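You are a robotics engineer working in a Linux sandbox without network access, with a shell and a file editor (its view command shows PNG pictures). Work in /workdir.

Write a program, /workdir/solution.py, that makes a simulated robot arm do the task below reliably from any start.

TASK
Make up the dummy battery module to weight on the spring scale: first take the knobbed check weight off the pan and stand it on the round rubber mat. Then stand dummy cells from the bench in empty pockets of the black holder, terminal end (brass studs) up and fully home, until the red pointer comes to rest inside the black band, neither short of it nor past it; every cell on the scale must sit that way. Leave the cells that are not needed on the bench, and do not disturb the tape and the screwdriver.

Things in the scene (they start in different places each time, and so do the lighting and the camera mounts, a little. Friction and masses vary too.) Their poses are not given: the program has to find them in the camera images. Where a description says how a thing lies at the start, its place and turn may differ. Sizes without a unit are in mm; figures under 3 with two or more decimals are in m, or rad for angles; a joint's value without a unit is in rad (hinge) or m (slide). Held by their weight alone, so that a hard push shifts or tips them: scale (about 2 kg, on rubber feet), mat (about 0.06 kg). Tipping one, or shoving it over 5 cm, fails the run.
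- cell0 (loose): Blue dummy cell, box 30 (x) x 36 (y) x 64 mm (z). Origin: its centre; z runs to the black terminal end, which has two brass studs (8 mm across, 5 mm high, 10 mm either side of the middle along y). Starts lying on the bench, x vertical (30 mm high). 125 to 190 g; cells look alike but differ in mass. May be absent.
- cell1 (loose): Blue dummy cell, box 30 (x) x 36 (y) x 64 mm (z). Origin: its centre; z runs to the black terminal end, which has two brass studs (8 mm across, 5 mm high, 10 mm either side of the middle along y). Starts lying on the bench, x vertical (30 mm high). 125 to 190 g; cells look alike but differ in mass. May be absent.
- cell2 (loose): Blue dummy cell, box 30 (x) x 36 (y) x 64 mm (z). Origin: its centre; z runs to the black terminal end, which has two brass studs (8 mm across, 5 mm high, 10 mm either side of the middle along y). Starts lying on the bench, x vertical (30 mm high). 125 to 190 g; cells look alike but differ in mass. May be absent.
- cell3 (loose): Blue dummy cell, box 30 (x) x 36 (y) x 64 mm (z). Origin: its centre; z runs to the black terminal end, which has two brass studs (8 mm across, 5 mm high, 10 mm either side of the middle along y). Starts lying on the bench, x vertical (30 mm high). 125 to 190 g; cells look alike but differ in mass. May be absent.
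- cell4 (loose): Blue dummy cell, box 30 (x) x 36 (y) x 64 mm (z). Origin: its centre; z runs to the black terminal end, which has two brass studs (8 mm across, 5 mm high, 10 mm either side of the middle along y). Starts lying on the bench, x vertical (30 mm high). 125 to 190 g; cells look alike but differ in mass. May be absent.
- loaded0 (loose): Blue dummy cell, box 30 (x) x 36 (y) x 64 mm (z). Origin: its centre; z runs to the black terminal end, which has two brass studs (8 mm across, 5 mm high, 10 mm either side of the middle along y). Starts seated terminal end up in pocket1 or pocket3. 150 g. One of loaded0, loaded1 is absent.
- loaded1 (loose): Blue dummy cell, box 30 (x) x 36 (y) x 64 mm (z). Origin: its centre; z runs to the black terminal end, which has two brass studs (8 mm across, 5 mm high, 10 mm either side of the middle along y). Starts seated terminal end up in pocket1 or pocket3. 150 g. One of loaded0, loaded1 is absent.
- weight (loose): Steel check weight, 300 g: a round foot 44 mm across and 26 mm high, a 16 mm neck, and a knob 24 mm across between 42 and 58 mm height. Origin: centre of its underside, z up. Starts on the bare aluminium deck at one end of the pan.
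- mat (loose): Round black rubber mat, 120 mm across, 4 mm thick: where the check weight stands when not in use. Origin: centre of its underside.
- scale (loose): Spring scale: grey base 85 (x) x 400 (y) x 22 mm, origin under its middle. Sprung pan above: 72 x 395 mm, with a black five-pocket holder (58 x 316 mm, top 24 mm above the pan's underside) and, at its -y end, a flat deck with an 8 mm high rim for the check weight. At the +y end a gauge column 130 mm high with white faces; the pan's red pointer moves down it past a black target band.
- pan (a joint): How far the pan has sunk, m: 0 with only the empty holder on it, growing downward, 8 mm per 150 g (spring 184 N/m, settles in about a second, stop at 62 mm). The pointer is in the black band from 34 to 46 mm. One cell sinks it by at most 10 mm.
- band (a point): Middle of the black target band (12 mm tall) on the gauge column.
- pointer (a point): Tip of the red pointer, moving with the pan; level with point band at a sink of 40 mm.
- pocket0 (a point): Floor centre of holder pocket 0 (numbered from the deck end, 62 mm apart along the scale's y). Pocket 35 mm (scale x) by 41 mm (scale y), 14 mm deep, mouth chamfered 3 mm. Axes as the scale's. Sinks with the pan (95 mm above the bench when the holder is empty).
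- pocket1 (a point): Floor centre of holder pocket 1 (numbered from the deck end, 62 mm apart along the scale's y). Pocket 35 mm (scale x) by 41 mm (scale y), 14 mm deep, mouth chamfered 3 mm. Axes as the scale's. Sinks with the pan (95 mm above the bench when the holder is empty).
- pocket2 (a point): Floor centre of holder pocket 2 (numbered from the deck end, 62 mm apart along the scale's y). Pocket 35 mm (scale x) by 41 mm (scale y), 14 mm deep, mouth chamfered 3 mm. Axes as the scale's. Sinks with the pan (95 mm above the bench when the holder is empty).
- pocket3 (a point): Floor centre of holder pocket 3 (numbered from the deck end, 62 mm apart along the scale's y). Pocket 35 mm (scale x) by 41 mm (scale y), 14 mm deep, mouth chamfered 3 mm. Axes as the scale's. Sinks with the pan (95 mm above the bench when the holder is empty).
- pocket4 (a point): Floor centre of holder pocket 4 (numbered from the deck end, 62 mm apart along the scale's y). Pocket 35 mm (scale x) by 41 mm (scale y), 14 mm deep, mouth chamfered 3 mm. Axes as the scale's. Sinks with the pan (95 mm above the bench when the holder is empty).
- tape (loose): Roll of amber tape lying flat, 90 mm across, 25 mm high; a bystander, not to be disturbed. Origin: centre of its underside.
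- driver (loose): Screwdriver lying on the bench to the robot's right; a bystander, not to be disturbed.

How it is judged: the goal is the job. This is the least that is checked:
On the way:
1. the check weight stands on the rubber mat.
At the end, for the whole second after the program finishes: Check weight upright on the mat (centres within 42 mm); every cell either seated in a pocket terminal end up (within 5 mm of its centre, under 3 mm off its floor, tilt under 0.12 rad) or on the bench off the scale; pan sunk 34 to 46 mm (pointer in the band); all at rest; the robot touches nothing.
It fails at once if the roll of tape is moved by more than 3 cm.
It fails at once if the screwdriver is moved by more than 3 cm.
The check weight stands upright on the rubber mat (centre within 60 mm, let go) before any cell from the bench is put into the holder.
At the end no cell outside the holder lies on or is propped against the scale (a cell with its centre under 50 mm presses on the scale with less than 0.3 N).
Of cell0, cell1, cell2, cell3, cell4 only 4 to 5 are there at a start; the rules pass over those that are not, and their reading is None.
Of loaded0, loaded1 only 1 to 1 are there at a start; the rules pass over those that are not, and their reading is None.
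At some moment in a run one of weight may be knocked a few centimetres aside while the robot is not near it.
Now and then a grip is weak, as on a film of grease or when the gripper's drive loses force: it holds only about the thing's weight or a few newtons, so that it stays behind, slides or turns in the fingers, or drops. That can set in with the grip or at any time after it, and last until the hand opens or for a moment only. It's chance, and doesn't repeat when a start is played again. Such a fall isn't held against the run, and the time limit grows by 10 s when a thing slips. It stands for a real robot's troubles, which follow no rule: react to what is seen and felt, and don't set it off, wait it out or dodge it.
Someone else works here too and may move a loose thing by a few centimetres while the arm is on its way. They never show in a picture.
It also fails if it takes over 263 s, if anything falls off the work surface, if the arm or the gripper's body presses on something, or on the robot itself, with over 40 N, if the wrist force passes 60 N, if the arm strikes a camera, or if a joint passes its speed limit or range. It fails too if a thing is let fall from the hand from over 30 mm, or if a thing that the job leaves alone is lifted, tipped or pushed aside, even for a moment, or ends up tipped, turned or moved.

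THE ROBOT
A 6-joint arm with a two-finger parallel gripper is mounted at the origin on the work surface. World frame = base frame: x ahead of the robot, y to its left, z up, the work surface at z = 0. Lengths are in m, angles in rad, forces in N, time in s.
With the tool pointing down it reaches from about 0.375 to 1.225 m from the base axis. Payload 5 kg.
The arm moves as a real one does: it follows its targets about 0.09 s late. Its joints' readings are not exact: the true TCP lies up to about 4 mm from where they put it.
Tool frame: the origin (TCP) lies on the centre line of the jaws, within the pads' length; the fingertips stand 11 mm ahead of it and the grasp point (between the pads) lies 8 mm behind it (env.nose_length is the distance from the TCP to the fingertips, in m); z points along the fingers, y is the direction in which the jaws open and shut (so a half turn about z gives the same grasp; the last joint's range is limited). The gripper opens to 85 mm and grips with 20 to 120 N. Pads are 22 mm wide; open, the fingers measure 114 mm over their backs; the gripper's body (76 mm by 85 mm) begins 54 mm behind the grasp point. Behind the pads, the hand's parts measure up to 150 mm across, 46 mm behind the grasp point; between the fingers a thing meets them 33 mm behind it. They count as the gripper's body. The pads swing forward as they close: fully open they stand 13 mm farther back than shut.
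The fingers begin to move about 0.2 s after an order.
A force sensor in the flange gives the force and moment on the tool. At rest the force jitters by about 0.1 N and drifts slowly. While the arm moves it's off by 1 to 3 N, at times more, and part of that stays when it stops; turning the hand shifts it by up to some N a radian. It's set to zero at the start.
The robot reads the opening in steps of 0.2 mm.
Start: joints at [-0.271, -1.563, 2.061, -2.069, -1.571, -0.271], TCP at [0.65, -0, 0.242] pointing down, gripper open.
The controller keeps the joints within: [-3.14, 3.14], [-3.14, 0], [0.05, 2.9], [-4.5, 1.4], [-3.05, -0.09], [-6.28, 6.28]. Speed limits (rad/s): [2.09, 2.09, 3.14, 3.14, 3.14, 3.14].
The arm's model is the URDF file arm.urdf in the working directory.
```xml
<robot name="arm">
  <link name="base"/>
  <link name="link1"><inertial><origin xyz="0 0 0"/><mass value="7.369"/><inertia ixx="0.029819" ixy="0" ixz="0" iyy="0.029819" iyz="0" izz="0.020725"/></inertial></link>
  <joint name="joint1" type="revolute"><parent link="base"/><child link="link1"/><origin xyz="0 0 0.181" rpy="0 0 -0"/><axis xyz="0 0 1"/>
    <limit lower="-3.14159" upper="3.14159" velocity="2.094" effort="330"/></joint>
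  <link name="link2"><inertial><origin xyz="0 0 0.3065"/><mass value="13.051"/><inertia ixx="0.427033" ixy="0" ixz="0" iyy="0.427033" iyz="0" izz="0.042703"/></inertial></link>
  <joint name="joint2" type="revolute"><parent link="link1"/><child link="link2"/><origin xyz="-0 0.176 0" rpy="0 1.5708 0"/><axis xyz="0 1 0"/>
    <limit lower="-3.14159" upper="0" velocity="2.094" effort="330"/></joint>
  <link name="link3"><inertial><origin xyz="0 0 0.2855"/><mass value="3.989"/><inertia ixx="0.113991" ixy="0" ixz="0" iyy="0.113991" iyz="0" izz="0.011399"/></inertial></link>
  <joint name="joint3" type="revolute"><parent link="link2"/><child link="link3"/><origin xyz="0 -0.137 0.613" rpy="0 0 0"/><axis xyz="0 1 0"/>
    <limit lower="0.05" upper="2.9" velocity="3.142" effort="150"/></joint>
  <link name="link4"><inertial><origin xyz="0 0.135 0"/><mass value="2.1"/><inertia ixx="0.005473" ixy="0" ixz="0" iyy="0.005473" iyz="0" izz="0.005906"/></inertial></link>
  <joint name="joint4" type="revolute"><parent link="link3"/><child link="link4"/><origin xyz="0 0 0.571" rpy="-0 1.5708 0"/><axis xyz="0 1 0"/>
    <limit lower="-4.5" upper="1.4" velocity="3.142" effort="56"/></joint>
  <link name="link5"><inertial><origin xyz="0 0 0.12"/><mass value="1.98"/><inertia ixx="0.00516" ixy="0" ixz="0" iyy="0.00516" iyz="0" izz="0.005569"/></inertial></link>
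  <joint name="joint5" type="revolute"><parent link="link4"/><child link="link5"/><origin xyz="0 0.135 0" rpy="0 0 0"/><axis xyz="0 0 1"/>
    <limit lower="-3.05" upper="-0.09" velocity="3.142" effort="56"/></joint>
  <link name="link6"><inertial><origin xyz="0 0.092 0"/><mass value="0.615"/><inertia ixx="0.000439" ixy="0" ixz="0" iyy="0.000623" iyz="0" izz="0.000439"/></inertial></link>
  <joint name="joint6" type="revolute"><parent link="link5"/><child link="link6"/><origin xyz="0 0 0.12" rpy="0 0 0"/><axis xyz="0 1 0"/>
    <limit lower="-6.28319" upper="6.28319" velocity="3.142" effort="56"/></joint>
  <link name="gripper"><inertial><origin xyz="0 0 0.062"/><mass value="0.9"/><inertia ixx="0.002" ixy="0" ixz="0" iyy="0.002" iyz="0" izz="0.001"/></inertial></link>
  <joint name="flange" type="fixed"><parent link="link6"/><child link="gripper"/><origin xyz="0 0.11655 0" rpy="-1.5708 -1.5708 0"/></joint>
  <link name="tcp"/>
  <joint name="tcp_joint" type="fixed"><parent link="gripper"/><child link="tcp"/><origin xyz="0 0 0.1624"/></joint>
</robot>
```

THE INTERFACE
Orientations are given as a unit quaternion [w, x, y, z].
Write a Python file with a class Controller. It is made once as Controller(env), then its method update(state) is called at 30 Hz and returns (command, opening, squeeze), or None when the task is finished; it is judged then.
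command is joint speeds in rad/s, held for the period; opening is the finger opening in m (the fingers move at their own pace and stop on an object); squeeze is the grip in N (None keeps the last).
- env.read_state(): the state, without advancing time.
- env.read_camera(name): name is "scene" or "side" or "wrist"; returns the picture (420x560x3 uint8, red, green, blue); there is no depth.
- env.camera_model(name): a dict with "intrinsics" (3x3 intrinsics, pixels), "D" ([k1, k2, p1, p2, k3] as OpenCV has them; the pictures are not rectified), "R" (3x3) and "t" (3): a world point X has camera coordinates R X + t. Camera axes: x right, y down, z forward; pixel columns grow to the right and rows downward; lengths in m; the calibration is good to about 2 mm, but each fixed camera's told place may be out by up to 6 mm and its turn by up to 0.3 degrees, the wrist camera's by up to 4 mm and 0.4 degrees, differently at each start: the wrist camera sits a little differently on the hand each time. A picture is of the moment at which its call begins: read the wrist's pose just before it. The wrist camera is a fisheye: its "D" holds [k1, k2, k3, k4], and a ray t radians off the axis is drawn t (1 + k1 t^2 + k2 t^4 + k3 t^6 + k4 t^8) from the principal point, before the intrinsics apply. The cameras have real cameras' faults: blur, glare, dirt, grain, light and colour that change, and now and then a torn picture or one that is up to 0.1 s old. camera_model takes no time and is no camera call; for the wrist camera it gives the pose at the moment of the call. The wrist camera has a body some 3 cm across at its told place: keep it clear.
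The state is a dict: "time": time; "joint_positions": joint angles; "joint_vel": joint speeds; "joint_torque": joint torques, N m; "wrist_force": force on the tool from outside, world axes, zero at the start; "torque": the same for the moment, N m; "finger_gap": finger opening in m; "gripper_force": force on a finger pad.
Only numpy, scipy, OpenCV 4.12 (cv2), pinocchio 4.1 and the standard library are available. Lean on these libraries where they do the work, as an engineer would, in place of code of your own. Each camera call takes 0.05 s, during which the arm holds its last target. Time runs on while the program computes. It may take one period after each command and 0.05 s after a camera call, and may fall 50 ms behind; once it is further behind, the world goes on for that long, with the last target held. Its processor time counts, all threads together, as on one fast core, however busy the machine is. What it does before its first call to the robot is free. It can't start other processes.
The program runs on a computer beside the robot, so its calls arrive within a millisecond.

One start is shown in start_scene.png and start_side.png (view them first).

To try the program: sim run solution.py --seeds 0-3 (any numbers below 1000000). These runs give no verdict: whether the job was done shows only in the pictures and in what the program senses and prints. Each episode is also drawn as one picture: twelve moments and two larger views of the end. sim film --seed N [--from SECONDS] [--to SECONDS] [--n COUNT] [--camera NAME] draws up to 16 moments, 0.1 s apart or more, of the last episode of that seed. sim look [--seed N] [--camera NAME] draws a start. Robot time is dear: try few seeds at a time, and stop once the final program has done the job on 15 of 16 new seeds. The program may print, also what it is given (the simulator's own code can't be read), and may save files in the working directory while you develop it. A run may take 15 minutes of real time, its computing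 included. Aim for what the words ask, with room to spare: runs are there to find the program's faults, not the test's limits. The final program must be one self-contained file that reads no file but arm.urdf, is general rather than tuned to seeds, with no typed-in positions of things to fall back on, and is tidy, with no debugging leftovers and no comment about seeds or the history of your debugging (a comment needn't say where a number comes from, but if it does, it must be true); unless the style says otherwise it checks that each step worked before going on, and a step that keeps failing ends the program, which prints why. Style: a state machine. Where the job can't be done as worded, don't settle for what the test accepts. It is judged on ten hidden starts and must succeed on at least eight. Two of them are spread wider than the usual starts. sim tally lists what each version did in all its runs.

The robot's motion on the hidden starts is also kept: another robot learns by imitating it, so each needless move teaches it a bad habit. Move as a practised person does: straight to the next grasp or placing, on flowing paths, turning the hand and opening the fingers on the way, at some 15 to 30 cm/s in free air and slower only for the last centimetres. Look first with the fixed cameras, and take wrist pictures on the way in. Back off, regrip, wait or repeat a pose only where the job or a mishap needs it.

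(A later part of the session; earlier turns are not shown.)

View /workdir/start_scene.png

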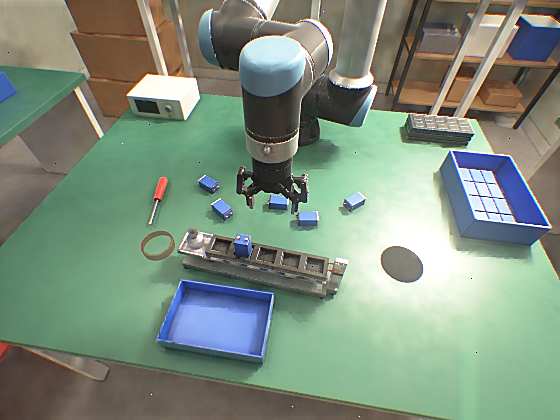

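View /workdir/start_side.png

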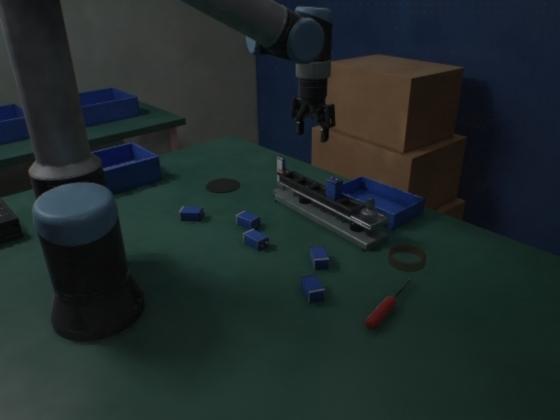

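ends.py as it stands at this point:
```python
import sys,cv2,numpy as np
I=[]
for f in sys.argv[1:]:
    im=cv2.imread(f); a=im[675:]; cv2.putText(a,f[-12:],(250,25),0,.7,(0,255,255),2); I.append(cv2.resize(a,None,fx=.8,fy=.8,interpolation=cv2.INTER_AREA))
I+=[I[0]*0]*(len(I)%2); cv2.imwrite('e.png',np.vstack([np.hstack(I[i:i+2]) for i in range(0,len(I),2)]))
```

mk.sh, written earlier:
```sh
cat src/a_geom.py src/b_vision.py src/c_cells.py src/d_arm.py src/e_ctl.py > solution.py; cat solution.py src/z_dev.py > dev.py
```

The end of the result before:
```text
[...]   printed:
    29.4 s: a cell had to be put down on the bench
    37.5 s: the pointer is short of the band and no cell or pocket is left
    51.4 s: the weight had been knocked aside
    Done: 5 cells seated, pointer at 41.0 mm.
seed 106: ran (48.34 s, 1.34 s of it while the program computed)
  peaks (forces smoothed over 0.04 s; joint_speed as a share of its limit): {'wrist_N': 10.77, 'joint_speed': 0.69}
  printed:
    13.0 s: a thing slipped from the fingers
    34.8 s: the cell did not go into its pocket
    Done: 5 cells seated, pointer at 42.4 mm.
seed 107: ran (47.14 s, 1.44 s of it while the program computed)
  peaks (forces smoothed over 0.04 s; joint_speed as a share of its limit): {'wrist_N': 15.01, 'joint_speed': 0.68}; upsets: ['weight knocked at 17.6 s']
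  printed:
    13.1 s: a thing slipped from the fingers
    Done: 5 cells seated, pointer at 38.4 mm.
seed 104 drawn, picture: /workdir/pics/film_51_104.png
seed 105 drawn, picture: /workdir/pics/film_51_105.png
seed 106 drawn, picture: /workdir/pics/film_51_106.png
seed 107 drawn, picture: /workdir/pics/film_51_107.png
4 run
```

```bash
cd /workdir && python3 ends.py pics/film_51_*
```

View /workdir/e.png

View /workdir/pics/film_51_105.png

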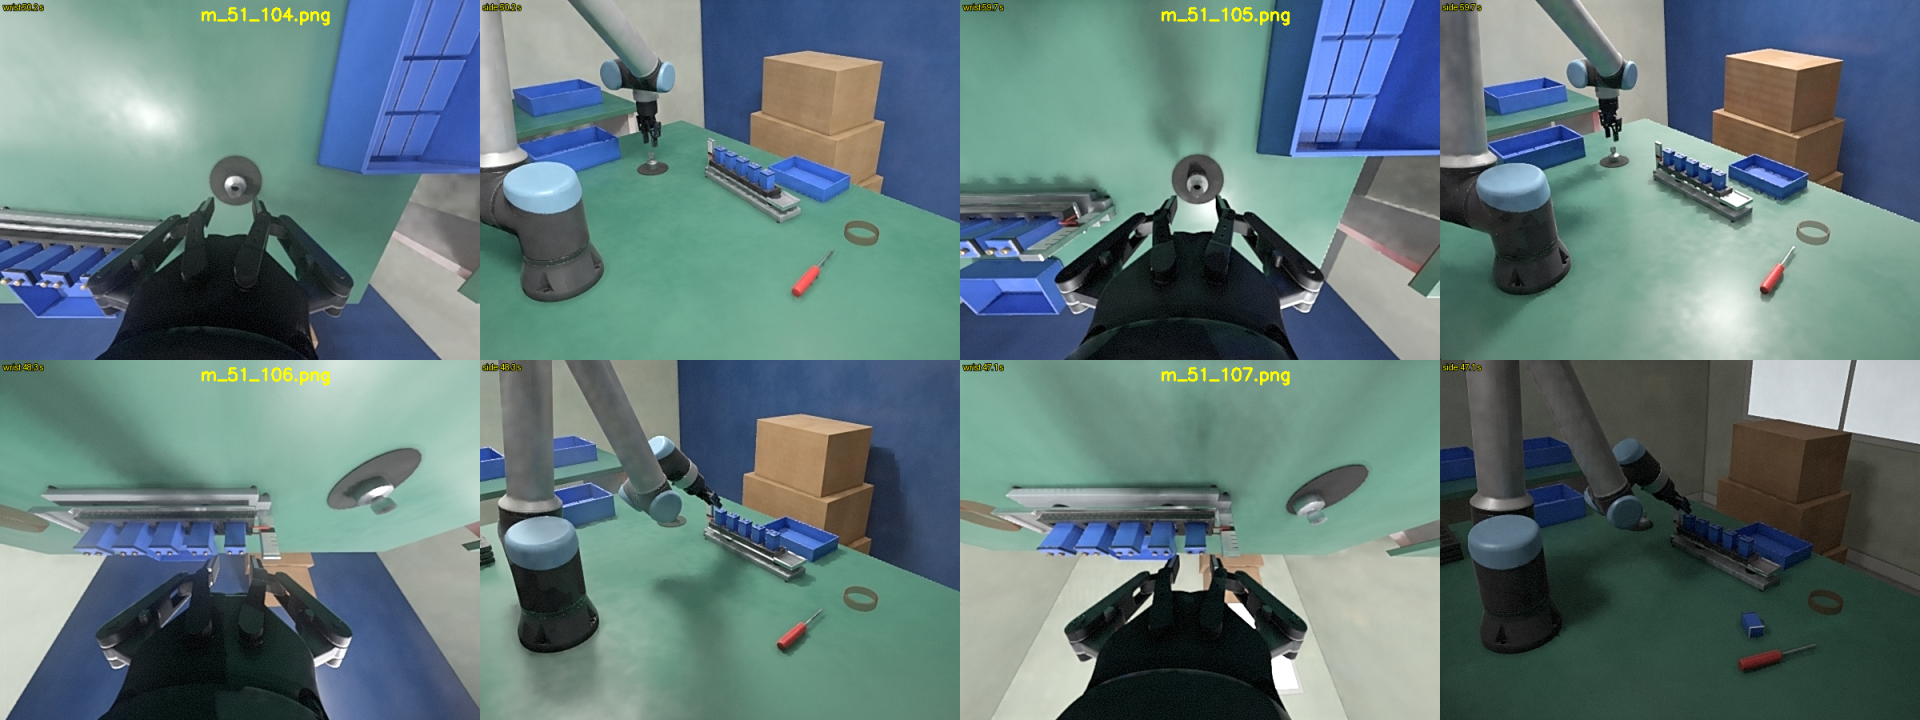

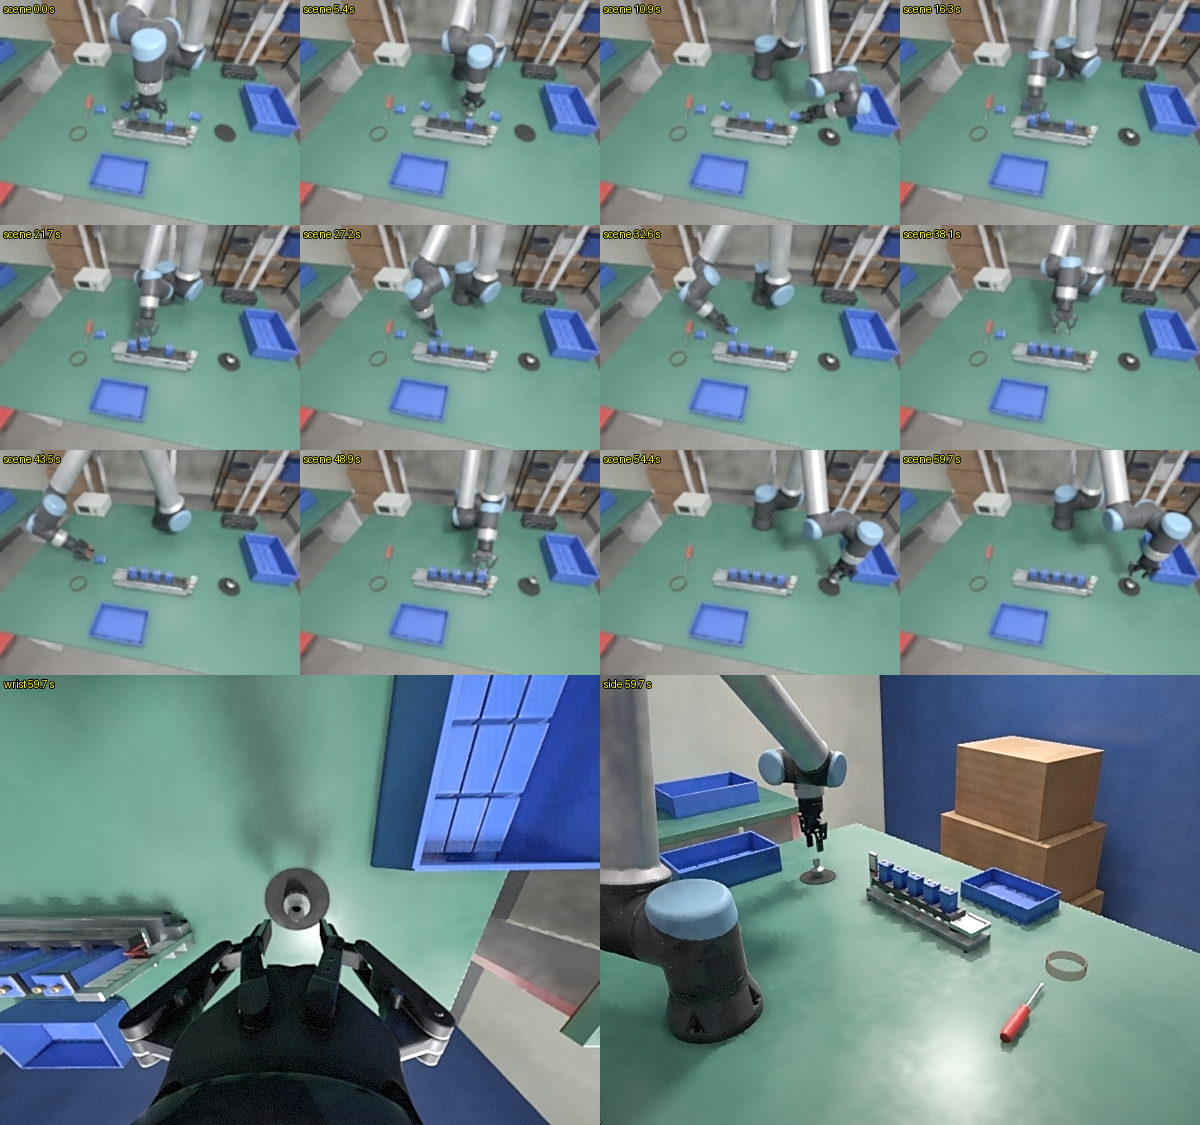

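```bash
cd /workdir && cat tl.py mk.sh; ls; ls data | head -80; cat src/c_cells.py
```

```text
exec(open('tc.py').read().split("if __name__=='__main__':\n  I=")[0])
class Env:
    def __init__(s,L): s.L=L; s.i={'wrist':0,'scene':1,'side':2}
    def read_state(s): return dict(s.L['ticks'][0],joint_positions=[-0.271,-1.563,2.061,-2.069,-1.571,-0.271]) if 0 else s.L['ticks'][0]
    def camera_model(s,n): return s.L['views'][s.i[n]]['model']
    def read_camera(s,n): return s.L['views'][s.i[n]]['pic']
def start(L):
    c=Controller(Env(L))
    try: next(c.activity)
    except StopIteration: pass
    return c
if __name__=='__main__':
  I=[]
  for k in (sys.argv[1:] or keys):
    L=L_(k) if k in keys else load(k); t=time.process_time(); c=start(L); w=c.world; print(k,'%.2fs'%(time.process_time()-t),w.scale.pose[:3,3]*1e3,w.seated,len(w.cells),len(w.clutter))
    V=c.look_around(); print('  sink',[ (float(round(f[0].sink*1e3,1)),float(round(f[1],2))) for f in [fit_scale(vv,w.scale,w.seated,freedom((2,2,2),(0,0,.5),3)) for vv in ([V[0]],[V[1]],[V[2]],V)]], 'cells q',[(lambda a,b:float(round(a,b)))(fit_cell(V,x.pose,SLIDING,w.scale_boxes()).quality,2) for x in w.cells],[(lambda a,b:float(round(a,b)))(fit_cell(V,x.pose@frame(rotation=turn(EX,np.pi)),SLIDING,w.scale_boxes()).quality,2) for x in w.cells])
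    im=L['views'][1]['pic'][...,::-1].copy(); im=cv2.resize(im,None,fx=2,fy=2)
    for b in w.clutter+w.solids()+[w.mat_box()]: cv2.polylines(im,[cv2.convexHull((V[1].project(outline(b))*2).astype(np.int32))],True,(0,255,255),1)
    I.append(im[200:720,180:1080])
  sheet([cv2.resize(i,None,fx=.72,fy=.72,interpolation=3) for i in I],3)
cat src/a_geom.py src/b_vision.py src/c_cells.py src/d_arm.py src/e_ctl.py > solution.py; cat solution.py src/z_dev.py > dev.py
arm.urdf
ba.py
cal.py
data
dev.py
drop.py
e.png
ed.py
ends.py
feel.py
fn.sh
geo.py
m.png
mk.sh
move.py
p1.py
p10.py
p11.py
p12.py
p13.py
p14.py
p15.py
p16.py
p17.py
p18.py
p19.py
p2.py
p20.py
p21.py
p22.py
p23.py
p24.py
p3.py
p4.py
p5.py
p6.py
p7.py
p8.py
p9.py
pics
probe0.py
probe1.py
ps.py
ps_dbg.py
rv.py
scene.png
side.png
solution.py
sp.py
src
start_scene.png
start_side.png
t2.py
t3.py
t4.py
t5.py
t6.py
t7.py
t8.py
t9.py
tb.py
tc.py
tf.py
tg.py
tg2.py
th.py
th2.py
th3.py
th4.py
th5.py
ti.py
ti2.py
tl.py
tn.py
tn2.py
tn3.py
tq.py
tv.py
tw.py
v.py
wrist.png
z.png
z2.png
held_29609.pkl
lost_17278.pkl
lost_97168.pkl
nograsp_25262.pkl
noroom_26462.pkl
old
old_23083.pkl
probe1.pkl
run_01527.pkl
run_01527.txt
run_05210.pkl
run_05210.txt
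run_05376.pkl
run_05376.txt
run_08766.pkl
run_08766.txt
run_17278.pkl
run_17278.txt
run_18891.pkl
run_18891.txt
run_23083.pkl
run_23083.txt
run_24339.pkl
run_24339.txt
run_25262.pkl
run_25262.txt
run_26462.pkl
run_26462.txt
run_29609.pkl
run_29609.txt
run_36579.pkl
run_36579.txt
run_42936.pkl
run_42936.txt
run_45057.pkl
run_45057.txt
run_48104.pkl
run_48104.txt
run_57138.pkl
run_57138.txt
run_63188.pkl
run_63188.txt
run_85224.pkl
run_85224.txt
run_89822.pkl
run_89822.txt
run_96451.pkl
run_96451.txt
run_97168.pkl
run_97168.txt
start0_1333.pkl
start1_1332.pkl
start2_1330.pkl
start3_1331.pkl
start4_3186.pkl
start5_3183.pkl
stud_01527.pkl

def cell_cover(view, pose, solids=(), unseen=0.0):
    """How well a cell pose agrees with the blue in a view, -1 to 1."""
    area = np.maximum(CELL_NORMALS @ pose[:3, :3].T @ unit(view.eye - pose[:3, 3]), 0)
    points = apply(pose, CELL_SKIN)
    shown = area * view.shows(points, solids)
    return view.sample(view.votes, points) @ shown / shown.sum() if shown.sum() > 0.3 * area.sum() else unseen


def cell_covers(views, pose, solids):
    """The same for each of the views that show the pose, worst first."""
    covers = [cell_cover(view, pose, solids, None) for view in views]
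    return sorted(cover for cover in covers if cover is not None)


def search_cell(views, trials, ways, solids, claimed=(), keep=3):
    """The best cell pose among trials of (rotations, positions), refined on its edges."""
    poses = []
    for rotations, positions in trials:
        cover = sum(blue_cover(view, rotations, positions, solids, claimed) for view in views)
        for k in np.argsort(-cover.max(1))[:keep]:
            poses.append(frame(positions[cover[k].argmax()], rotations[k]))
    screens = [*solids, *claimed]
    fits = [fit_cell(views, T, ways, screens, ends_known=False) for T in poses]
    best = max(fits, key=lambda fit: fit.quality + min(cell_covers(views, fit.pose, screens), default=0) / 2)
    return fit_cell(views, with_terminal(views, best.pose, screens), ways, screens)


def held_merit(view, fit):
    """One face of a held cell looks much the same at several tilts; the right one also explains
    the end face and the studs."""
    brass = brass_at(view, apply(fit.pose, CELL_STUDS), [cell_box(fit.pose)])
    return fit.edges * (fit.quality - 0.4) + 2.5 * np.minimum(brass / 0.1, 1).sum()


def search_held(view, pose, ways):
    """The best pose of a cell that has turned about the pads and slid between them."""
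    axes, pivot = view.tool[:3, :3], apply(view.tool, -2 * MM * EZ)
    slides = grid(span(0.018, 0.009), [0.0], [0, 0.009, 0.018]) @ axes.T
    fits = []
    for angle in span(72, 12) * DEG:
        R = turn(axes[:, 1], angle)
        rotation, positions = R @ pose[:3, :3], pivot + R @ (pose[:3, 3] - pivot) + slides
        cover = blue_cover(view, [rotation], positions)[0]
        fits += [fit_cell([view], frame(positions[k], rotation), ways) for k in np.argsort(-cover)[:4]]
    fits.sort(key=lambda fit: -held_merit(view, fit))
    return max((fit_cell([view], fit.pose, ways) for fit in fits[:4]), key=lambda fit: held_merit(view, fit))


def half_height(R):
    return np.abs(R[2]) @ CELL_HALF


def resting_trials(spot, rests, reach, step):
    """Trials for a cell resting on the level of a spot, within a distance of it."""
    around = grid(span(reach, step), span(reach, step), [0.0])
    return [([turn(EZ, yaw) @ R for yaw in np.arange(0, 180, 12) * DEG], spot + around + half_height(R) * EZ)
            for R in rests]


def askew_trials(centre, reach, step):
    """Trials for a cell in any attitude."""
    rotations = [turn(EZ, yaw * DEG) @ turn(EY, pitch * DEG) @ turn(EZ, roll * DEG)
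                 for pitch in (15, 35, 55, 78) for roll in range(0, 180, 30)
                 for yaw in range(0, 360, 45 if pitch < 30 else 24)]
    return [(rotations, centre + grid(*[span(reach, step)] * 3))]


SLIDING = freedom((2.5, 2.5, 1), (0, 0, 4))
SEATING = freedom((1.5, 1.5, 2.5), (2.5, 2.5, 2))
TUMBLING = freedom((3, 3, 3), (7, 7, 7))


def blue_spots(views, height, solids, witnesses):
    """Bench points, best first, over which the views agree on a cell's worth of blue."""
    maps = [plan_view(view, view.blue, height, solids) for view in views]
    patches, _ = ndimage.label(np.nansum(maps, 0) > 0.55 * np.isfinite(maps).sum(0))
    trays = np.r_[patches[ndimage.distance_transform_edt(patches) * MAP_STEP > 0.06],
                  patches[:, 0], patches[:, -1], patches[-1]]
    blue = ndimage.gaussian_filter(agreed(maps, witnesses) * ~np.isin(patches, trays), 2.5)
    peak = (blue == ndimage.maximum_filter(blue, 7)) & (blue > 0.3)
    return MAP[peak][np.argsort(-blue[peak])]


def find_clutter(views, known):
    """Boxes around whatever else stands on the bench: tape, screwdriver, trays."""
    other = agreed([plan_view(v, 1 - v.green, 0.012, known) for v in views], 2) > 0.45
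    red = agreed([plan_view(v, v.red, 0.012, known) for v in views], 2) > 0.3
    labels, count = ndimage.label(ndimage.binary_dilation(other, iterations=2))
    boxes = []
    for label in range(1, count + 1):
        points = MAP[other & (labels == label)]
        if len(points) < 12 or gap_to(known, points).min() < 0.012:
            continue
        centre, size, yaw = cv2.minAreaRect(points[:, :2].astype(np.float32))
        size = np.array(size)
        if red[labels == label].sum() > 0.25 * len(points) and size.min() < 0.045:
            size[size.argmax()] += 0.2    # the screwdriver's handle; its shaft is too thin to show
        height = 0.028 if size.min() < 0.13 else 0.05
        boxes.append(Box(frame((*centre, height / 2), turn(EZ, yaw * DEG)), np.r_[size, height] / 2))
    return boxes
```

```bash
cd /workdir && cat src/z_dev.py; cat tc.py | head -30; cat src/b_vision.py
```

```text

import pickle, os, time, traceback
np.set_printoptions(precision=3, suppress=True, linewidth=200)
_C=Controller; _LOG=dict(views=[],ticks=[],fits=[],text=[]); _T=[0]
_print=print
def log(*a): _LOG['text'].append('%6.2f '%_T[0]+' '.join(str(x) for x in a))
def print(*a): log('##',*a); _print(*a)
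_V=View.__init__
def _vi(s,name,model,picture,tool,robot):
    _V(s,name,model,picture,tool,robot); s.id=len(_LOG['views']); _LOG['views'].append(dict(name=name,model=model,pic=picture,tool=tool,robot=[tuple(b) for b in robot],time=_T[0]))
View.__init__=_vi
_co=View.correct
def _cor(s,o): _co(s,o); _LOG['views'][s.id]['t']=s.t
View.correct=_cor
_fe=fit_edges
def fit_edges(views,model,pose,ways,sink=0.0):
    import sys
    f=_fe(views,model,pose,ways,sink); fr=sys._getframe(1); who=[]
    while fr and len(who)<3:
        if fr.f_code.co_name[0]!='<': who.append(fr.f_code.co_name)
        fr=fr.f_back
    _LOG['fits'].append(dict(views=[v.id for v in views],who=who,pose=f.pose,sink=f.sink,q=f.quality,p0=pose))
    if who[1] not in('search_cell','find_scale'): log('   fit#%d'%(len(_LOG['fits'])-1),'/'.join(who[:2]),[v.id for v in views],'q=%.2f'%f.quality,(f.pose[:3,3]*1e3).round(1),'d',((f.pose-pose)[:3,3]*1e3).round(1),'%.1fdeg'%(angle_between(f.pose,pose)/DEG),'sink %.1f'%(f.sink*1e3) if sink else '')
    return f
_rp=read_pointer
def read_pointer(v,s,b):
    r=_rp(v,s,b); log('   pointer',r and round(r*1e3,2),'fit %.2f'%(s.sink*1e3)); return r
_h=Scale.holds
def _hh(s,p,pose):
    e=np.linalg.inv(s.seat(p))@pose; log('   home',p,(e[:3,3]*1e3).round(1),'tilt %.1f'%(np.arccos(min(1,e[2,2]))/DEG)); return _h(s,p,pose)
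Scale.holds=_hh
class Controller(_C):
    def enter(s,st):
        log('>',st.__name__, 'seated',s.world.seated,'cells',[(tuple((c.pose[:3,3]*1e3).round().astype(int).tolist()),int(c.fallen)) for c in s.world.cells] if st.__name__=='choose' else '', 'grasp %.2f lean %.0f open %.0f'%(s.grasp.cost,lean(s.target.pose@s.grasp.tool)/DEG,s.grasp.opening*1e3) if st.__name__=='reach' else '')
        s.name=st.__name__; super().enter(st)
    def update(s,st):
        _T[0]=st['time']; t=time.process_time()
        try: r=super().update(st)
        except Exception: print(traceback.format_exc()); r=None
        _LOG['ticks'].append(dict(st,cpu=time.process_time()-t,name=getattr(s,'name',''),cmd=s.arm.path.pose(),tool=s.arm.tool(np.array(st['joint_positions']))))
        if r is None or st['time']>200:
            if s.arm.path.remaining==0: s.look_around()
            e=s.env.camera_model('scene'); key='%05d'%(abs(e['t'][0]*1e7)%1e5); _print('log',key)
            _LOG['off']=s.camera_offset
            for d in _LOG['views']: d['pic']=cv2.imencode('.jpg',d['pic'],[1,98,cv2.IMWRITE_JPEG_SAMPLING_FACTOR,cv2.IMWRITE_JPEG_SAMPLING_FACTOR_444])[1]
            pickle.dump(_LOG,open('data/run_%s.pkl'%key,'wb')); open('data/run_%s.txt'%key,'w').write('\n'.join(_LOG['text'])+'\n'); return None
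        return r
exec(open('rv.py').read().split("if __name__=='__main__':\n    L=")[0])
keys=['97168','19730','23083','01527','26462','25262','48104','24339','17278']
def L_(k):
    L=pickle.load(open('data/old/run_%s.pkl'%k,'rb'))
    for d in L['views']:
        if d['pic'].ndim<3: d['pic']=cv2.imdecode(d['pic'],1)
    return L
if __name__=='__main__':
  I=[]
  for k in keys:
    L=L_(k); row=[]
    for i in range(3):
        v=view(L,i); p=L['views'][i]['pic']
        m=np.dstack([v.blue,v.green,0*v.blue])*255
        row+= [cv2.resize(p[...,::-1],(300,225),interpolation=3),cv2.resize(m.astype(np.uint8),(300,225),interpolation=3)]
    I.append(np.hstack(row))
  cv2.imwrite('z.png',np.vstack(I))

# --------------------------------------------------------------------------------- vision

def colour_cast(image):
    """How much bluer than white the light is, judged by the green bench."""
    red, green, blue = np.log(image[::6, ::6].reshape(-1, 3) + 1).T
    bench = (green > red + 0.12) & (green > blue - 0.03) & (green < np.log(235))
    if bench.sum() < 200:
        return 0.0
    return float(np.median((0.5 * (green - red) - (green - blue))[bench]) / 1.5 - 0.03)


class View:
    """A picture with its camera model and the robot's parts that may hide things in it."""

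    def __init__(self, name, model, picture, tool, robot):
        self.wrist = name == "wrist"
        self.K, self.D, self.R, self.t = (
            np.array(model[key], float) for key in ("intrinsics", "D", "R", "t"))
        self.tool, self.robot = tool, robot
        image = cv2.GaussianBlur(picture.astype(np.float32), (0, 0), 0.6 if self.wrist else 0.8)
        level = np.median(image[::8, ::8, 1]) + 1
        self.shade = cv2.sqrt(image / level)
        red, green, blue = cv2.split(image)
        cast = colour_cast(image) * (1 - (green / 255) ** 4)
        red, blue = red * (1 + cast), blue * (1 - 0.8 * cast)
        floor = 0.15 * level
        self.blue = np.clip((blue - green - 0.04 * level) / (blue + green + floor) / 0.06, 0, 1)
        self.green = np.clip((green - red - 0.02 * level) / (green + red + floor) / 0.1, 0, 1) * (1 - self.blue)
        # How each pixel votes on being a cell; the very dark and the burnt-out abstain.
        self.votes = (2 * self.blue - 1) * ((blue > 0.16 * level) & (green < 243))
        self.warm = (red - blue) / (red + blue + floor)
        self.red = (red - green) / level
        self.grain = float(np.median(np.abs(np.diff(self.shade[::4, :, 1], axis=1))))

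    @property
    def eye(self):
        return -self.R.T @ self.t

    def eye_in(self, T):
        return (self.eye - T[:3, 3]) @ T[:3, :3]

    def correct(self, offset):
        """Moves the camera by an offset given in its own axes."""
        self.t = self.t - offset

    def project(self, points):
        local = points.reshape(-1, 3) @ self.R.T + self.t
        flat = local[:, :2] / np.maximum(local[:, 2:], 1e-4)
        if self.wrist and len(flat):
            pixels = cv2.fisheye.distortPoints(flat[None], self.K, self.D)[0]
        else:
            r2 = np.minimum(flat[:, :1] ** 2 + flat[:, 1:] ** 2, 4)
            pixels = flat * (1 + r2 * (self.D[0] + r2 * self.D[1])) * np.diag(self.K)[:2] + self.K[:2, 2]
        return pixels.reshape(*points.shape[:-1], 2)

    def sample(self, image, points, outside=0.0):
        pixels = self.project(points).astype(np.float32)
        rows = pixels.reshape(-1, points.shape[-2], 2)
        values = cv2.remap(image, rows, None, cv2.INTER_LINEAR, borderValue=(outside,) * 3)
        return values.reshape(points.shape[:-1] + image.shape[2:])

    def shows(self, points, solids=()):
        pixels = self.project(points)
        inside = ((pixels > 2) & (pixels < np.array(self.blue.shape[::-1]) - 3)).all(1)
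        return inside & ~hidden([*self.robot, *solids], points, self.eye)

    def normals(self, segments):
        """Image normals and image lengths of segments."""
        along = np.diff(self.project(segments), axis=1)[:, 0]
        return unit(along)[:, ::-1] * [-1, 1], np.linalg.norm(along, axis=1)

    def strength(self, slope):
        """Maps a change of shade per pixel to an edge's credibility, 0 to 1."""
        return slope ** 2 / (slope ** 2 + (0.014 + 0.8 * self.grain) ** 2)

    def edge_support(self, segments, offsets):
        """Mean credibility of the segments as edges, for each offset added to them."""
        normal, _ = self.normals(segments)
        pixels = self.project(segments.mean(1) + offsets[:, None]).astype(np.float32)

        def slope(direction):
            step = direction.astype(np.float32)
            a, b = (cv2.remap(self.shade, p, None, cv2.INTER_LINEAR, borderMode=cv2.BORDER_REPLICATE)
                    for p in (pixels + step, pixels - step))
            return np.sqrt(np.einsum("mni,mni->mn", a - b, a - b)) / 2

        return self.strength(np.maximum(slope(normal) - slope(normal[:, ::-1] * [-1, 1]), 0)).mean(1)

    def edge_peaks(self, edges, normal, reach):
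        """For each half pixel across each segment: the nearest edge's place and credibility."""
        across = span(reach, 0.5)
        ends = self.project(edges.segments)
        u = np.linspace(0.15, 0.85, 4)[:, None, None]
        spots = ends[:, 0] * (1 - u) + ends[:, 1] * u
        pixels = (spots[:, :, None] + normal[:, None] * across[:, None]).astype(np.float32)
        profile = cv2.remap(self.shade, pixels.reshape(-1, len(across), 2), None, cv2.INTER_LINEAR,
                            borderMode=cv2.BORDER_REPLICATE).reshape(4, len(ends), -1, 3).mean(0)
        change = 2 * ndimage.gaussian_filter1d(profile, 1.0, axis=1, order=1)
        middle = edges.segments.mean(1)
        darker = ((self.project(middle + MM * edges.darker) - self.project(middle)) * normal).sum(1)
        unlike = change.sum(2) * darker[:, None] > 0
        slope = np.linalg.norm(change, axis=2) * np.where(unlike, 0.3, 1)
        before, after = np.roll(slope, 1, 1), np.roll(slope, -1, 1)
        peak = (slope > before) & (slope >= after)
        peak &= slope > 0.35 * ndimage.maximum_filter1d(slope, 11, axis=1)
        credit = self.strength(slope) * np.where(unlike, 0.4, 1)
        peak &= credit > 0.15
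        peak[:, [0, -1]] = True
        credit[:, [0, -1]] = 0
        place = across + np.clip(0.25 * (after - before) / (2 * slope - before - after + 1e-9), -0.3, 0.3)
        nearest = ndimage.distance_transform_edt(
            ~peak, sampling=(1e4, 1), return_distances=False, return_indices=True)
        return place[tuple(nearest)], credit[tuple(nearest)]


def freedom(shift=(0, 0, 0), spin=(0, 0, 0), sink=0, axes=np.eye(3)):
    """The ways a fit may move a thing, one row each: a standard deviation of shift (mm),
    spin (degrees) or pan sink (mm), along the columns of axes."""
    rows = np.zeros((7, 7))
    rows[:3, :3] = (axes * shift).T * MM
    rows[3:6, 3:6] = (axes * spin).T * DEG
    rows[6, 6] = sink * MM
    return rows[rows.any(1)]


class Fit(NamedTuple):
    pose: np.ndarray
    sink: float
    quality: float    # the share of the visible edges that were found
    edges: float = 0.0    # how many are visible


SCATTER = np.random.default_rng(0).standard_normal((400, 7)) * np.linspace(0, 1.5, 400)[:, None]


def fit_edges(views, model, pose, ways, sink=0.0):
    """Fits a model's edges to pictures.  model(view, pose, sink) gives the visible Edges
    in the world."""
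    total, quality = np.zeros(len(ways)), 0.0
    for wide in (True, False):
        parts = []
        for view in views:
            edges = model(view, pose, sink)
            normal, length = view.normals(edges.segments)
            keep = length > 1.5
            if keep.sum() < 6:
                continue
            edges, normal = edges.where(keep), normal[keep]
            middle = edges.segments.mean(1)
            motion = (ways[:, None, :3] + np.cross(ways[:, None, 3:6], middle - pose[:3, 3])
                      - ways[:, None, 6:] * edges.riding[:, None] * EZ)
            moved = (view.project(middle + 0.01 * motion) - view.project(middle)) / 0.01
            parts.append((view, edges, normal, (moved * normal).sum(2).T, length[keep]))
        if not parts:
            return Fit(pose, sink, 0.0)
        J = np.concatenate([p[3] for p in parts])
        trust = np.minimum(np.concatenate([p[4] for p in parts]) / 10, 1)
        reach = int(np.clip(3 * np.linalg.norm(J, axis=1).max(), 5, 30)) if wide else 5
        place, credit = (np.concatenate(table) for table in zip(
            *[view.edge_peaks(edges, normal, reach) for view, edges, normal, _, _ in parts]))
        row = np.arange(len(J)) * place.shape[1]

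        def match(x, tolerance):
            predicted = x @ J.T
            index = row + np.clip(2 * (predicted + reach) + 0.5, 0, 4 * reach).astype(int)
            found = place.take(index)
            return found, trust * credit.take(index) / (1 + ((found - predicted) / tolerance) ** 2) ** 2

        def best(x, tolerance, count):
            merit = match(x, tolerance)[1].sum(1) - 0.25 * ((x + total) ** 2).sum(1)
            return x[np.argsort(-merit)[:count]]

        x = best(SCATTER[:, :len(ways)], 3, 40) if wide else np.zeros((1, len(ways)))
        for tolerance in (4, 3, 2, 2, 1.5, 1.5) if wide else (1.5, 1.5, 1.2, 1.2):
            found, weight = match(x, tolerance)
            normal_matrix = (J.T * weight[:, None]) @ J + np.eye(len(ways))
            x = np.linalg.solve(normal_matrix, ((weight * found) @ J - total)[..., None])[..., 0]
        x = best(x, 1.5, 1)
        quality = match(x, 2)[1].sum() / trust.sum()
        total += x[0]
        change = x[0] @ ways
        pose = frame(pose[:3, 3] + change[:3], pin.exp3(change[3:6]) @ pose[:3, :3])
        sink += change[6]
    return Fit(pose, sink, quality, trust.sum())


def visible(view, segments, solids=()):
    return plain(segments[view.shows(segments.mean(1), solids)])


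def fit_scale(views, scale, seated, ways):
    def model(view, pose, sink):
        trial, eye = Scale(pose, sink), view.eye_in(pose)
        mirror = np.array([-np.sign(eye[0]), 1, 1])
        segments, riding, darker = SCALE_EDGES
        segments = apply(pose, segments * mirror - sink * riding[:, None, None] * EZ)
        darker = (darker * mirror) @ pose[:3, :3].T * (abs(eye[0]) > 0.1)
        solids = trial.boxes() + [cell_box(trial.seat(pocket)) for pocket in seated]
        return Edges(segments, riding, darker).where(view.shows(segments.mean(1), solids))

    fit = fit_edges(views, model, scale.pose, ways, scale.sink)
    return Scale(fit.pose, fit.sink), fit.quality


def fit_cell(views, pose, ways, solids=(), ends_known=True):
    def model(view, T, _):
        segments = cell_edges(view.eye_in(T))
        z = (segments[..., 2] / MM).round(2)
        darker = np.isin(z, (WHITE_BAND[1], BLACK_BAND[0])).all(1) * 1.0 - (z == BLACK_BAND[1]).all(1)
        darker *= (z[:, 0] == z[:, 1]) * ends_known
        edges = plain(apply(T, segments))._replace(darker=np.outer(darker, T[:3, 2]))
        return edges.where(view.shows(edges.segments.mean(1), [cell_box(T), *stud_boxes(T, 3.2), *solids]))

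    return fit_edges(views, model, pose, ways)


def weight_model(solids):
    return lambda view, T, _: visible(
        view, apply(T, weight_edges(view.eye_in(T))), solids)


def fit_mount(view, gap):
    """The wrist camera's offset from its told place, in its own axes, from the finger pads."""
    fit = fit_edges([view], lambda _, T, __: plain(apply(T, pad_edges(gap))), view.tool, freedom((2.5, 2.5, 2.5)))
    return view.R @ (view.tool[:3, 3] - fit.pose[:3, 3]), fit.quality


MAP_STEP = 5 * MM
MAP_X, MAP_Y = np.arange(0.25, 0.94, MAP_STEP), np.arange(-0.6, 0.6, MAP_STEP)
MAP = grid(MAP_X, MAP_Y, [0.0]).reshape(len(MAP_X), len(MAP_Y), 3)


def plan_view(view, image, height, solids=()):
    """An image resampled on a level plane over the bench; NaN where the camera can't see."""
    points = MAP + height * EZ
    coarse = points[1::3, 1::3]
    shown = view.shows(coarse.reshape(-1, 3), solids).reshape(coarse.shape[:2])
    shown = cv2.resize(shown.astype(np.uint8), MAP.shape[1::-1], interpolation=cv2.INTER_NEAREST)
    return np.where(shown, view.sample(image, points), np.nan)


def agreed(maps, witnesses=1):
    """What all the cameras that see a spot agree on, if there are enough of them."""
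    seen = np.isfinite(maps).sum(0) >= witnesses
    return np.where(seen, np.fmin.reduce(maps), 0).astype(np.float32)


def find_scale(views, sink):
    """Rough pose of the scale: the long grey shape on the green bench."""
    grey = agreed([plan_view(v, 1 - v.green - 0.8 * v.blue, 0.1 - sink) for v in views], 2)
    u = grid(span(0.25, MAP_STEP), span(0.25, MAP_STEP))
    yaws, scores = np.arange(-90, 90, 3) * DEG, []
    for yaw in yaws:
        x, y = np.abs(u @ turn(EZ, yaw)[:2, :2]).T
        body = (x < 0.035) & (y < 0.2)
        around = (x < 0.07) & (y < 0.245) & ~body
        kernel = (body / body.sum() - around / around.sum()).reshape(101, 101)
        scores.append(cv2.filter2D(grey, -1, kernel, borderType=cv2.BORDER_REPLICATE))
    scores, fits = np.array(scores), []
    while len(fits) < 24 and all(quality < 0.55 for _, quality in fits):
        k, i, j = np.unravel_index(scores.argmax(), scores.shape)
        scores[:, np.linalg.norm(MAP - MAP[i, j], axis=2) < 0.03] = -1
        for flip, slide in itertools.product((0, np.pi), (15, 28, 42, 55)):
            pose = frame(MAP[i, j], turn(EZ, yaws[k] + flip)) @ frame(slide * MM * EY)
            fits.append(fit_scale(views, Scale(pose, sink), (), freedom((7, 7, 2), (0, 0, 2))))
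    return max(fits, key=lambda fit: fit[1])


def find_mat(views):
    """Rough pose of the mat: the dark disc on the green bench."""
    radius = np.linalg.norm(grid(span(0.09, MAP_STEP), span(0.09, MAP_STEP)), axis=1).reshape(37, 37)
    disc, ring = radius < MAT_RADIUS - 0.008, (radius > MAT_RADIUS + 0.008) & (radius < 0.09)
    scores = []
    for view in views:
        bright = plan_view(view, view.shade[..., 1] ** 2, 0)
        unseen = np.isnan(bright)
        inner, outer = (cv2.filter2D(np.nan_to_num(bright), -1, k / k.sum()) for k in (disc, ring))
        grey = np.nan_to_num(plan_view(view, 1 - view.green - view.blue, 0))
        score = cv2.filter2D(grey, -1, disc / disc.sum() - ring / ring.sum())
        score += np.clip((outer - inner) / (outer + inner + 1e-6), -0.5, 0.5) * (score > 0)
        scores.append(np.where(ndimage.maximum_filter(unseen, 19), 0, score))
    return frame(MAP.reshape(-1, 3)[np.sum(scores, 0).argmax()])


def fit_mat(views, pose, solids=()):
    """The mat near a pose or, failing that, a few centimetres from it."""
    fits = []
    for offset in sorted(grid(span(0.02, 0.02), span(0.02, 0.02), [0.0]), key=np.linalg.norm):
        fits.append(fit_edges(views, lambda view, T, _: visible(view, apply(T, MAT_EDGES), solids),
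                              shifted(pose, offset), freedom((8, 8, 0))))
        if fits[-1].quality > 0.65:
            break
    return max(fits, key=lambda fit: fit.quality)


def locate_weight(views, pose, reach, solids=()):
    """Finds the weight within a distance of a pose, in about that pose's attitude."""
    model = weight_model(solids)
    step = 1.5 * MM if reach < 0.03 else 2.5 * MM
    offsets = grid(span(reach, step), span(reach, step), [0.0])
    support = np.zeros(len(offsets))
    for view in views:
        segments = model(view, pose, 0).segments
        if len(segments) > 10:
            support += view.edge_support(segments, offsets)
    ways = freedom((1.5, 1.5, 1.5), (0, 0, 0) if stands(pose) else (1.5, 1.5, 6))
    return fit_edges(views, model, shifted(pose, offsets[support.argmax()]), ways)


def stands(pose):
    return pose[2, 2] > 0.9


def grey_spots(views, solids):
    """Bench points, best first, over which the views show something unknown and grey."""
    maps = [plan_view(v, 1 - v.green - v.blue, 0.02, solids) for v in views]
    grey = ndimage.gaussian_filter(np.nansum(maps, 0) / np.maximum(np.isfinite(maps).sum(0), 1.5), 3)
    peak = (grey == ndimage.maximum_filter(grey, 9)) & (grey > 0.15)
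    return MAP[peak][np.argsort(-grey[peak])]


def blue_cover(view, rotations, positions, solids=(), claimed=()):
    """For cell poses (each rotation at each position): how much more of the cell's image is
    blue than not, as a share of it; what is hidden or claimed by other cells counts for nothing."""
    centre = positions.mean(0)
    ray = unit(view.eye - centre)
    votes = view.votes.copy()
    for b in claimed:
        hull = cv2.convexHull(view.project(outline(b)).round().astype(np.int32))
        cv2.fillConvexPoly(votes, hull, -0.2)
    cover = []
    for R in rotations:
        area = CELL_NORMALS @ R.T @ ray
        points = CELL_SKIN[area > 0] @ R.T
        area = area[area > 0] * view.shows(points + centre, solids)
        cover.append(view.sample(votes, points + positions[:, None]) @ area)
    return np.array(cover) / (4 * CELL_HALF[1] * CELL_HALF[2])


def terminal_evidence(view, pose, solids=()):
    """Positive if the cell's +z end looks like the terminal end, negative if the other does."""
    solids = [cell_box(pose), *solids]
    evidence = 0.0
    for end in (1, -1):
        band = apply(pose, rectangle(15, -18, 18, end * 29.3, 6).mean(1))
        band = band[view.shows(band, solids)]
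        if len(band):
            inner, on, outer = view.sample(view.shade, band + span(0.007, 0.007)[:, None, None] * pose[:3, 2])
            evidence -= end * (on - (inner + outer) / 2).sum() / 10
        evidence += end * brass_at(view, apply(pose, CELL_STUDS * [1, 1, end]), solids).sum()
    return evidence


def brass_at(view, studs, solids):
    """How yellow the picture is at each of the studs that show."""
    around = grid(*[span(2 * MM, 2 * MM)] * 3)
    return np.array([max(view.sample(view.warm, stud + around).max() - 0.05, 0)
                     for stud in studs[view.shows(studs, solids)]])


def with_terminal(views, pose, solids=()):
    """The pose, turned end for end if need be."""
    if sum(terminal_evidence(view, pose, solids) for view in views) >= 0:
        return pose
    return pose @ frame(rotation=turn(EX, np.pi))


def read_pointer(view, scale, solids):
    """The pan's sink from the red pointer's height against the black band, or None."""
    side = np.sign(view.eye_in(scale.pose)[0])
    heights = np.arange(52, 126, 0.25)

    def strip(x, y0, y1):
        points = apply(scale.pose, grid([side * x], np.linspace(y0, y1, 6), heights) * MM)
        return points.reshape(6, -1, 3)

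    face, arm = strip(FACE_X, 187, 193), strip(POINTER_X, 171, 182)
    if not view.shows(np.vstack([face[3, 60:150:10], arm[3, 60:200:10]]), solids).all():
        return None
    red = ndimage.gaussian_filter1d(view.sample(view.red, arm).mean(0), 3)
    red -= np.median(red)
    shade = view.sample(view.shade, face).mean((0, 2))
    dark = ndimage.uniform_filter1d(shade, 80) * 80 - ndimage.uniform_filter1d(shade, 48) * 96
    dark = np.where(np.abs(heights - BAND_Z) < 5, dark + 16 * ndimage.uniform_filter1d(shade, 80), -np.inf)
    if red.max() < 0.06 or dark.max() < 2:
        return None
    return BAND_SINK - (heights[red.argmax()] - heights[dark.argmax()]) * MM
```

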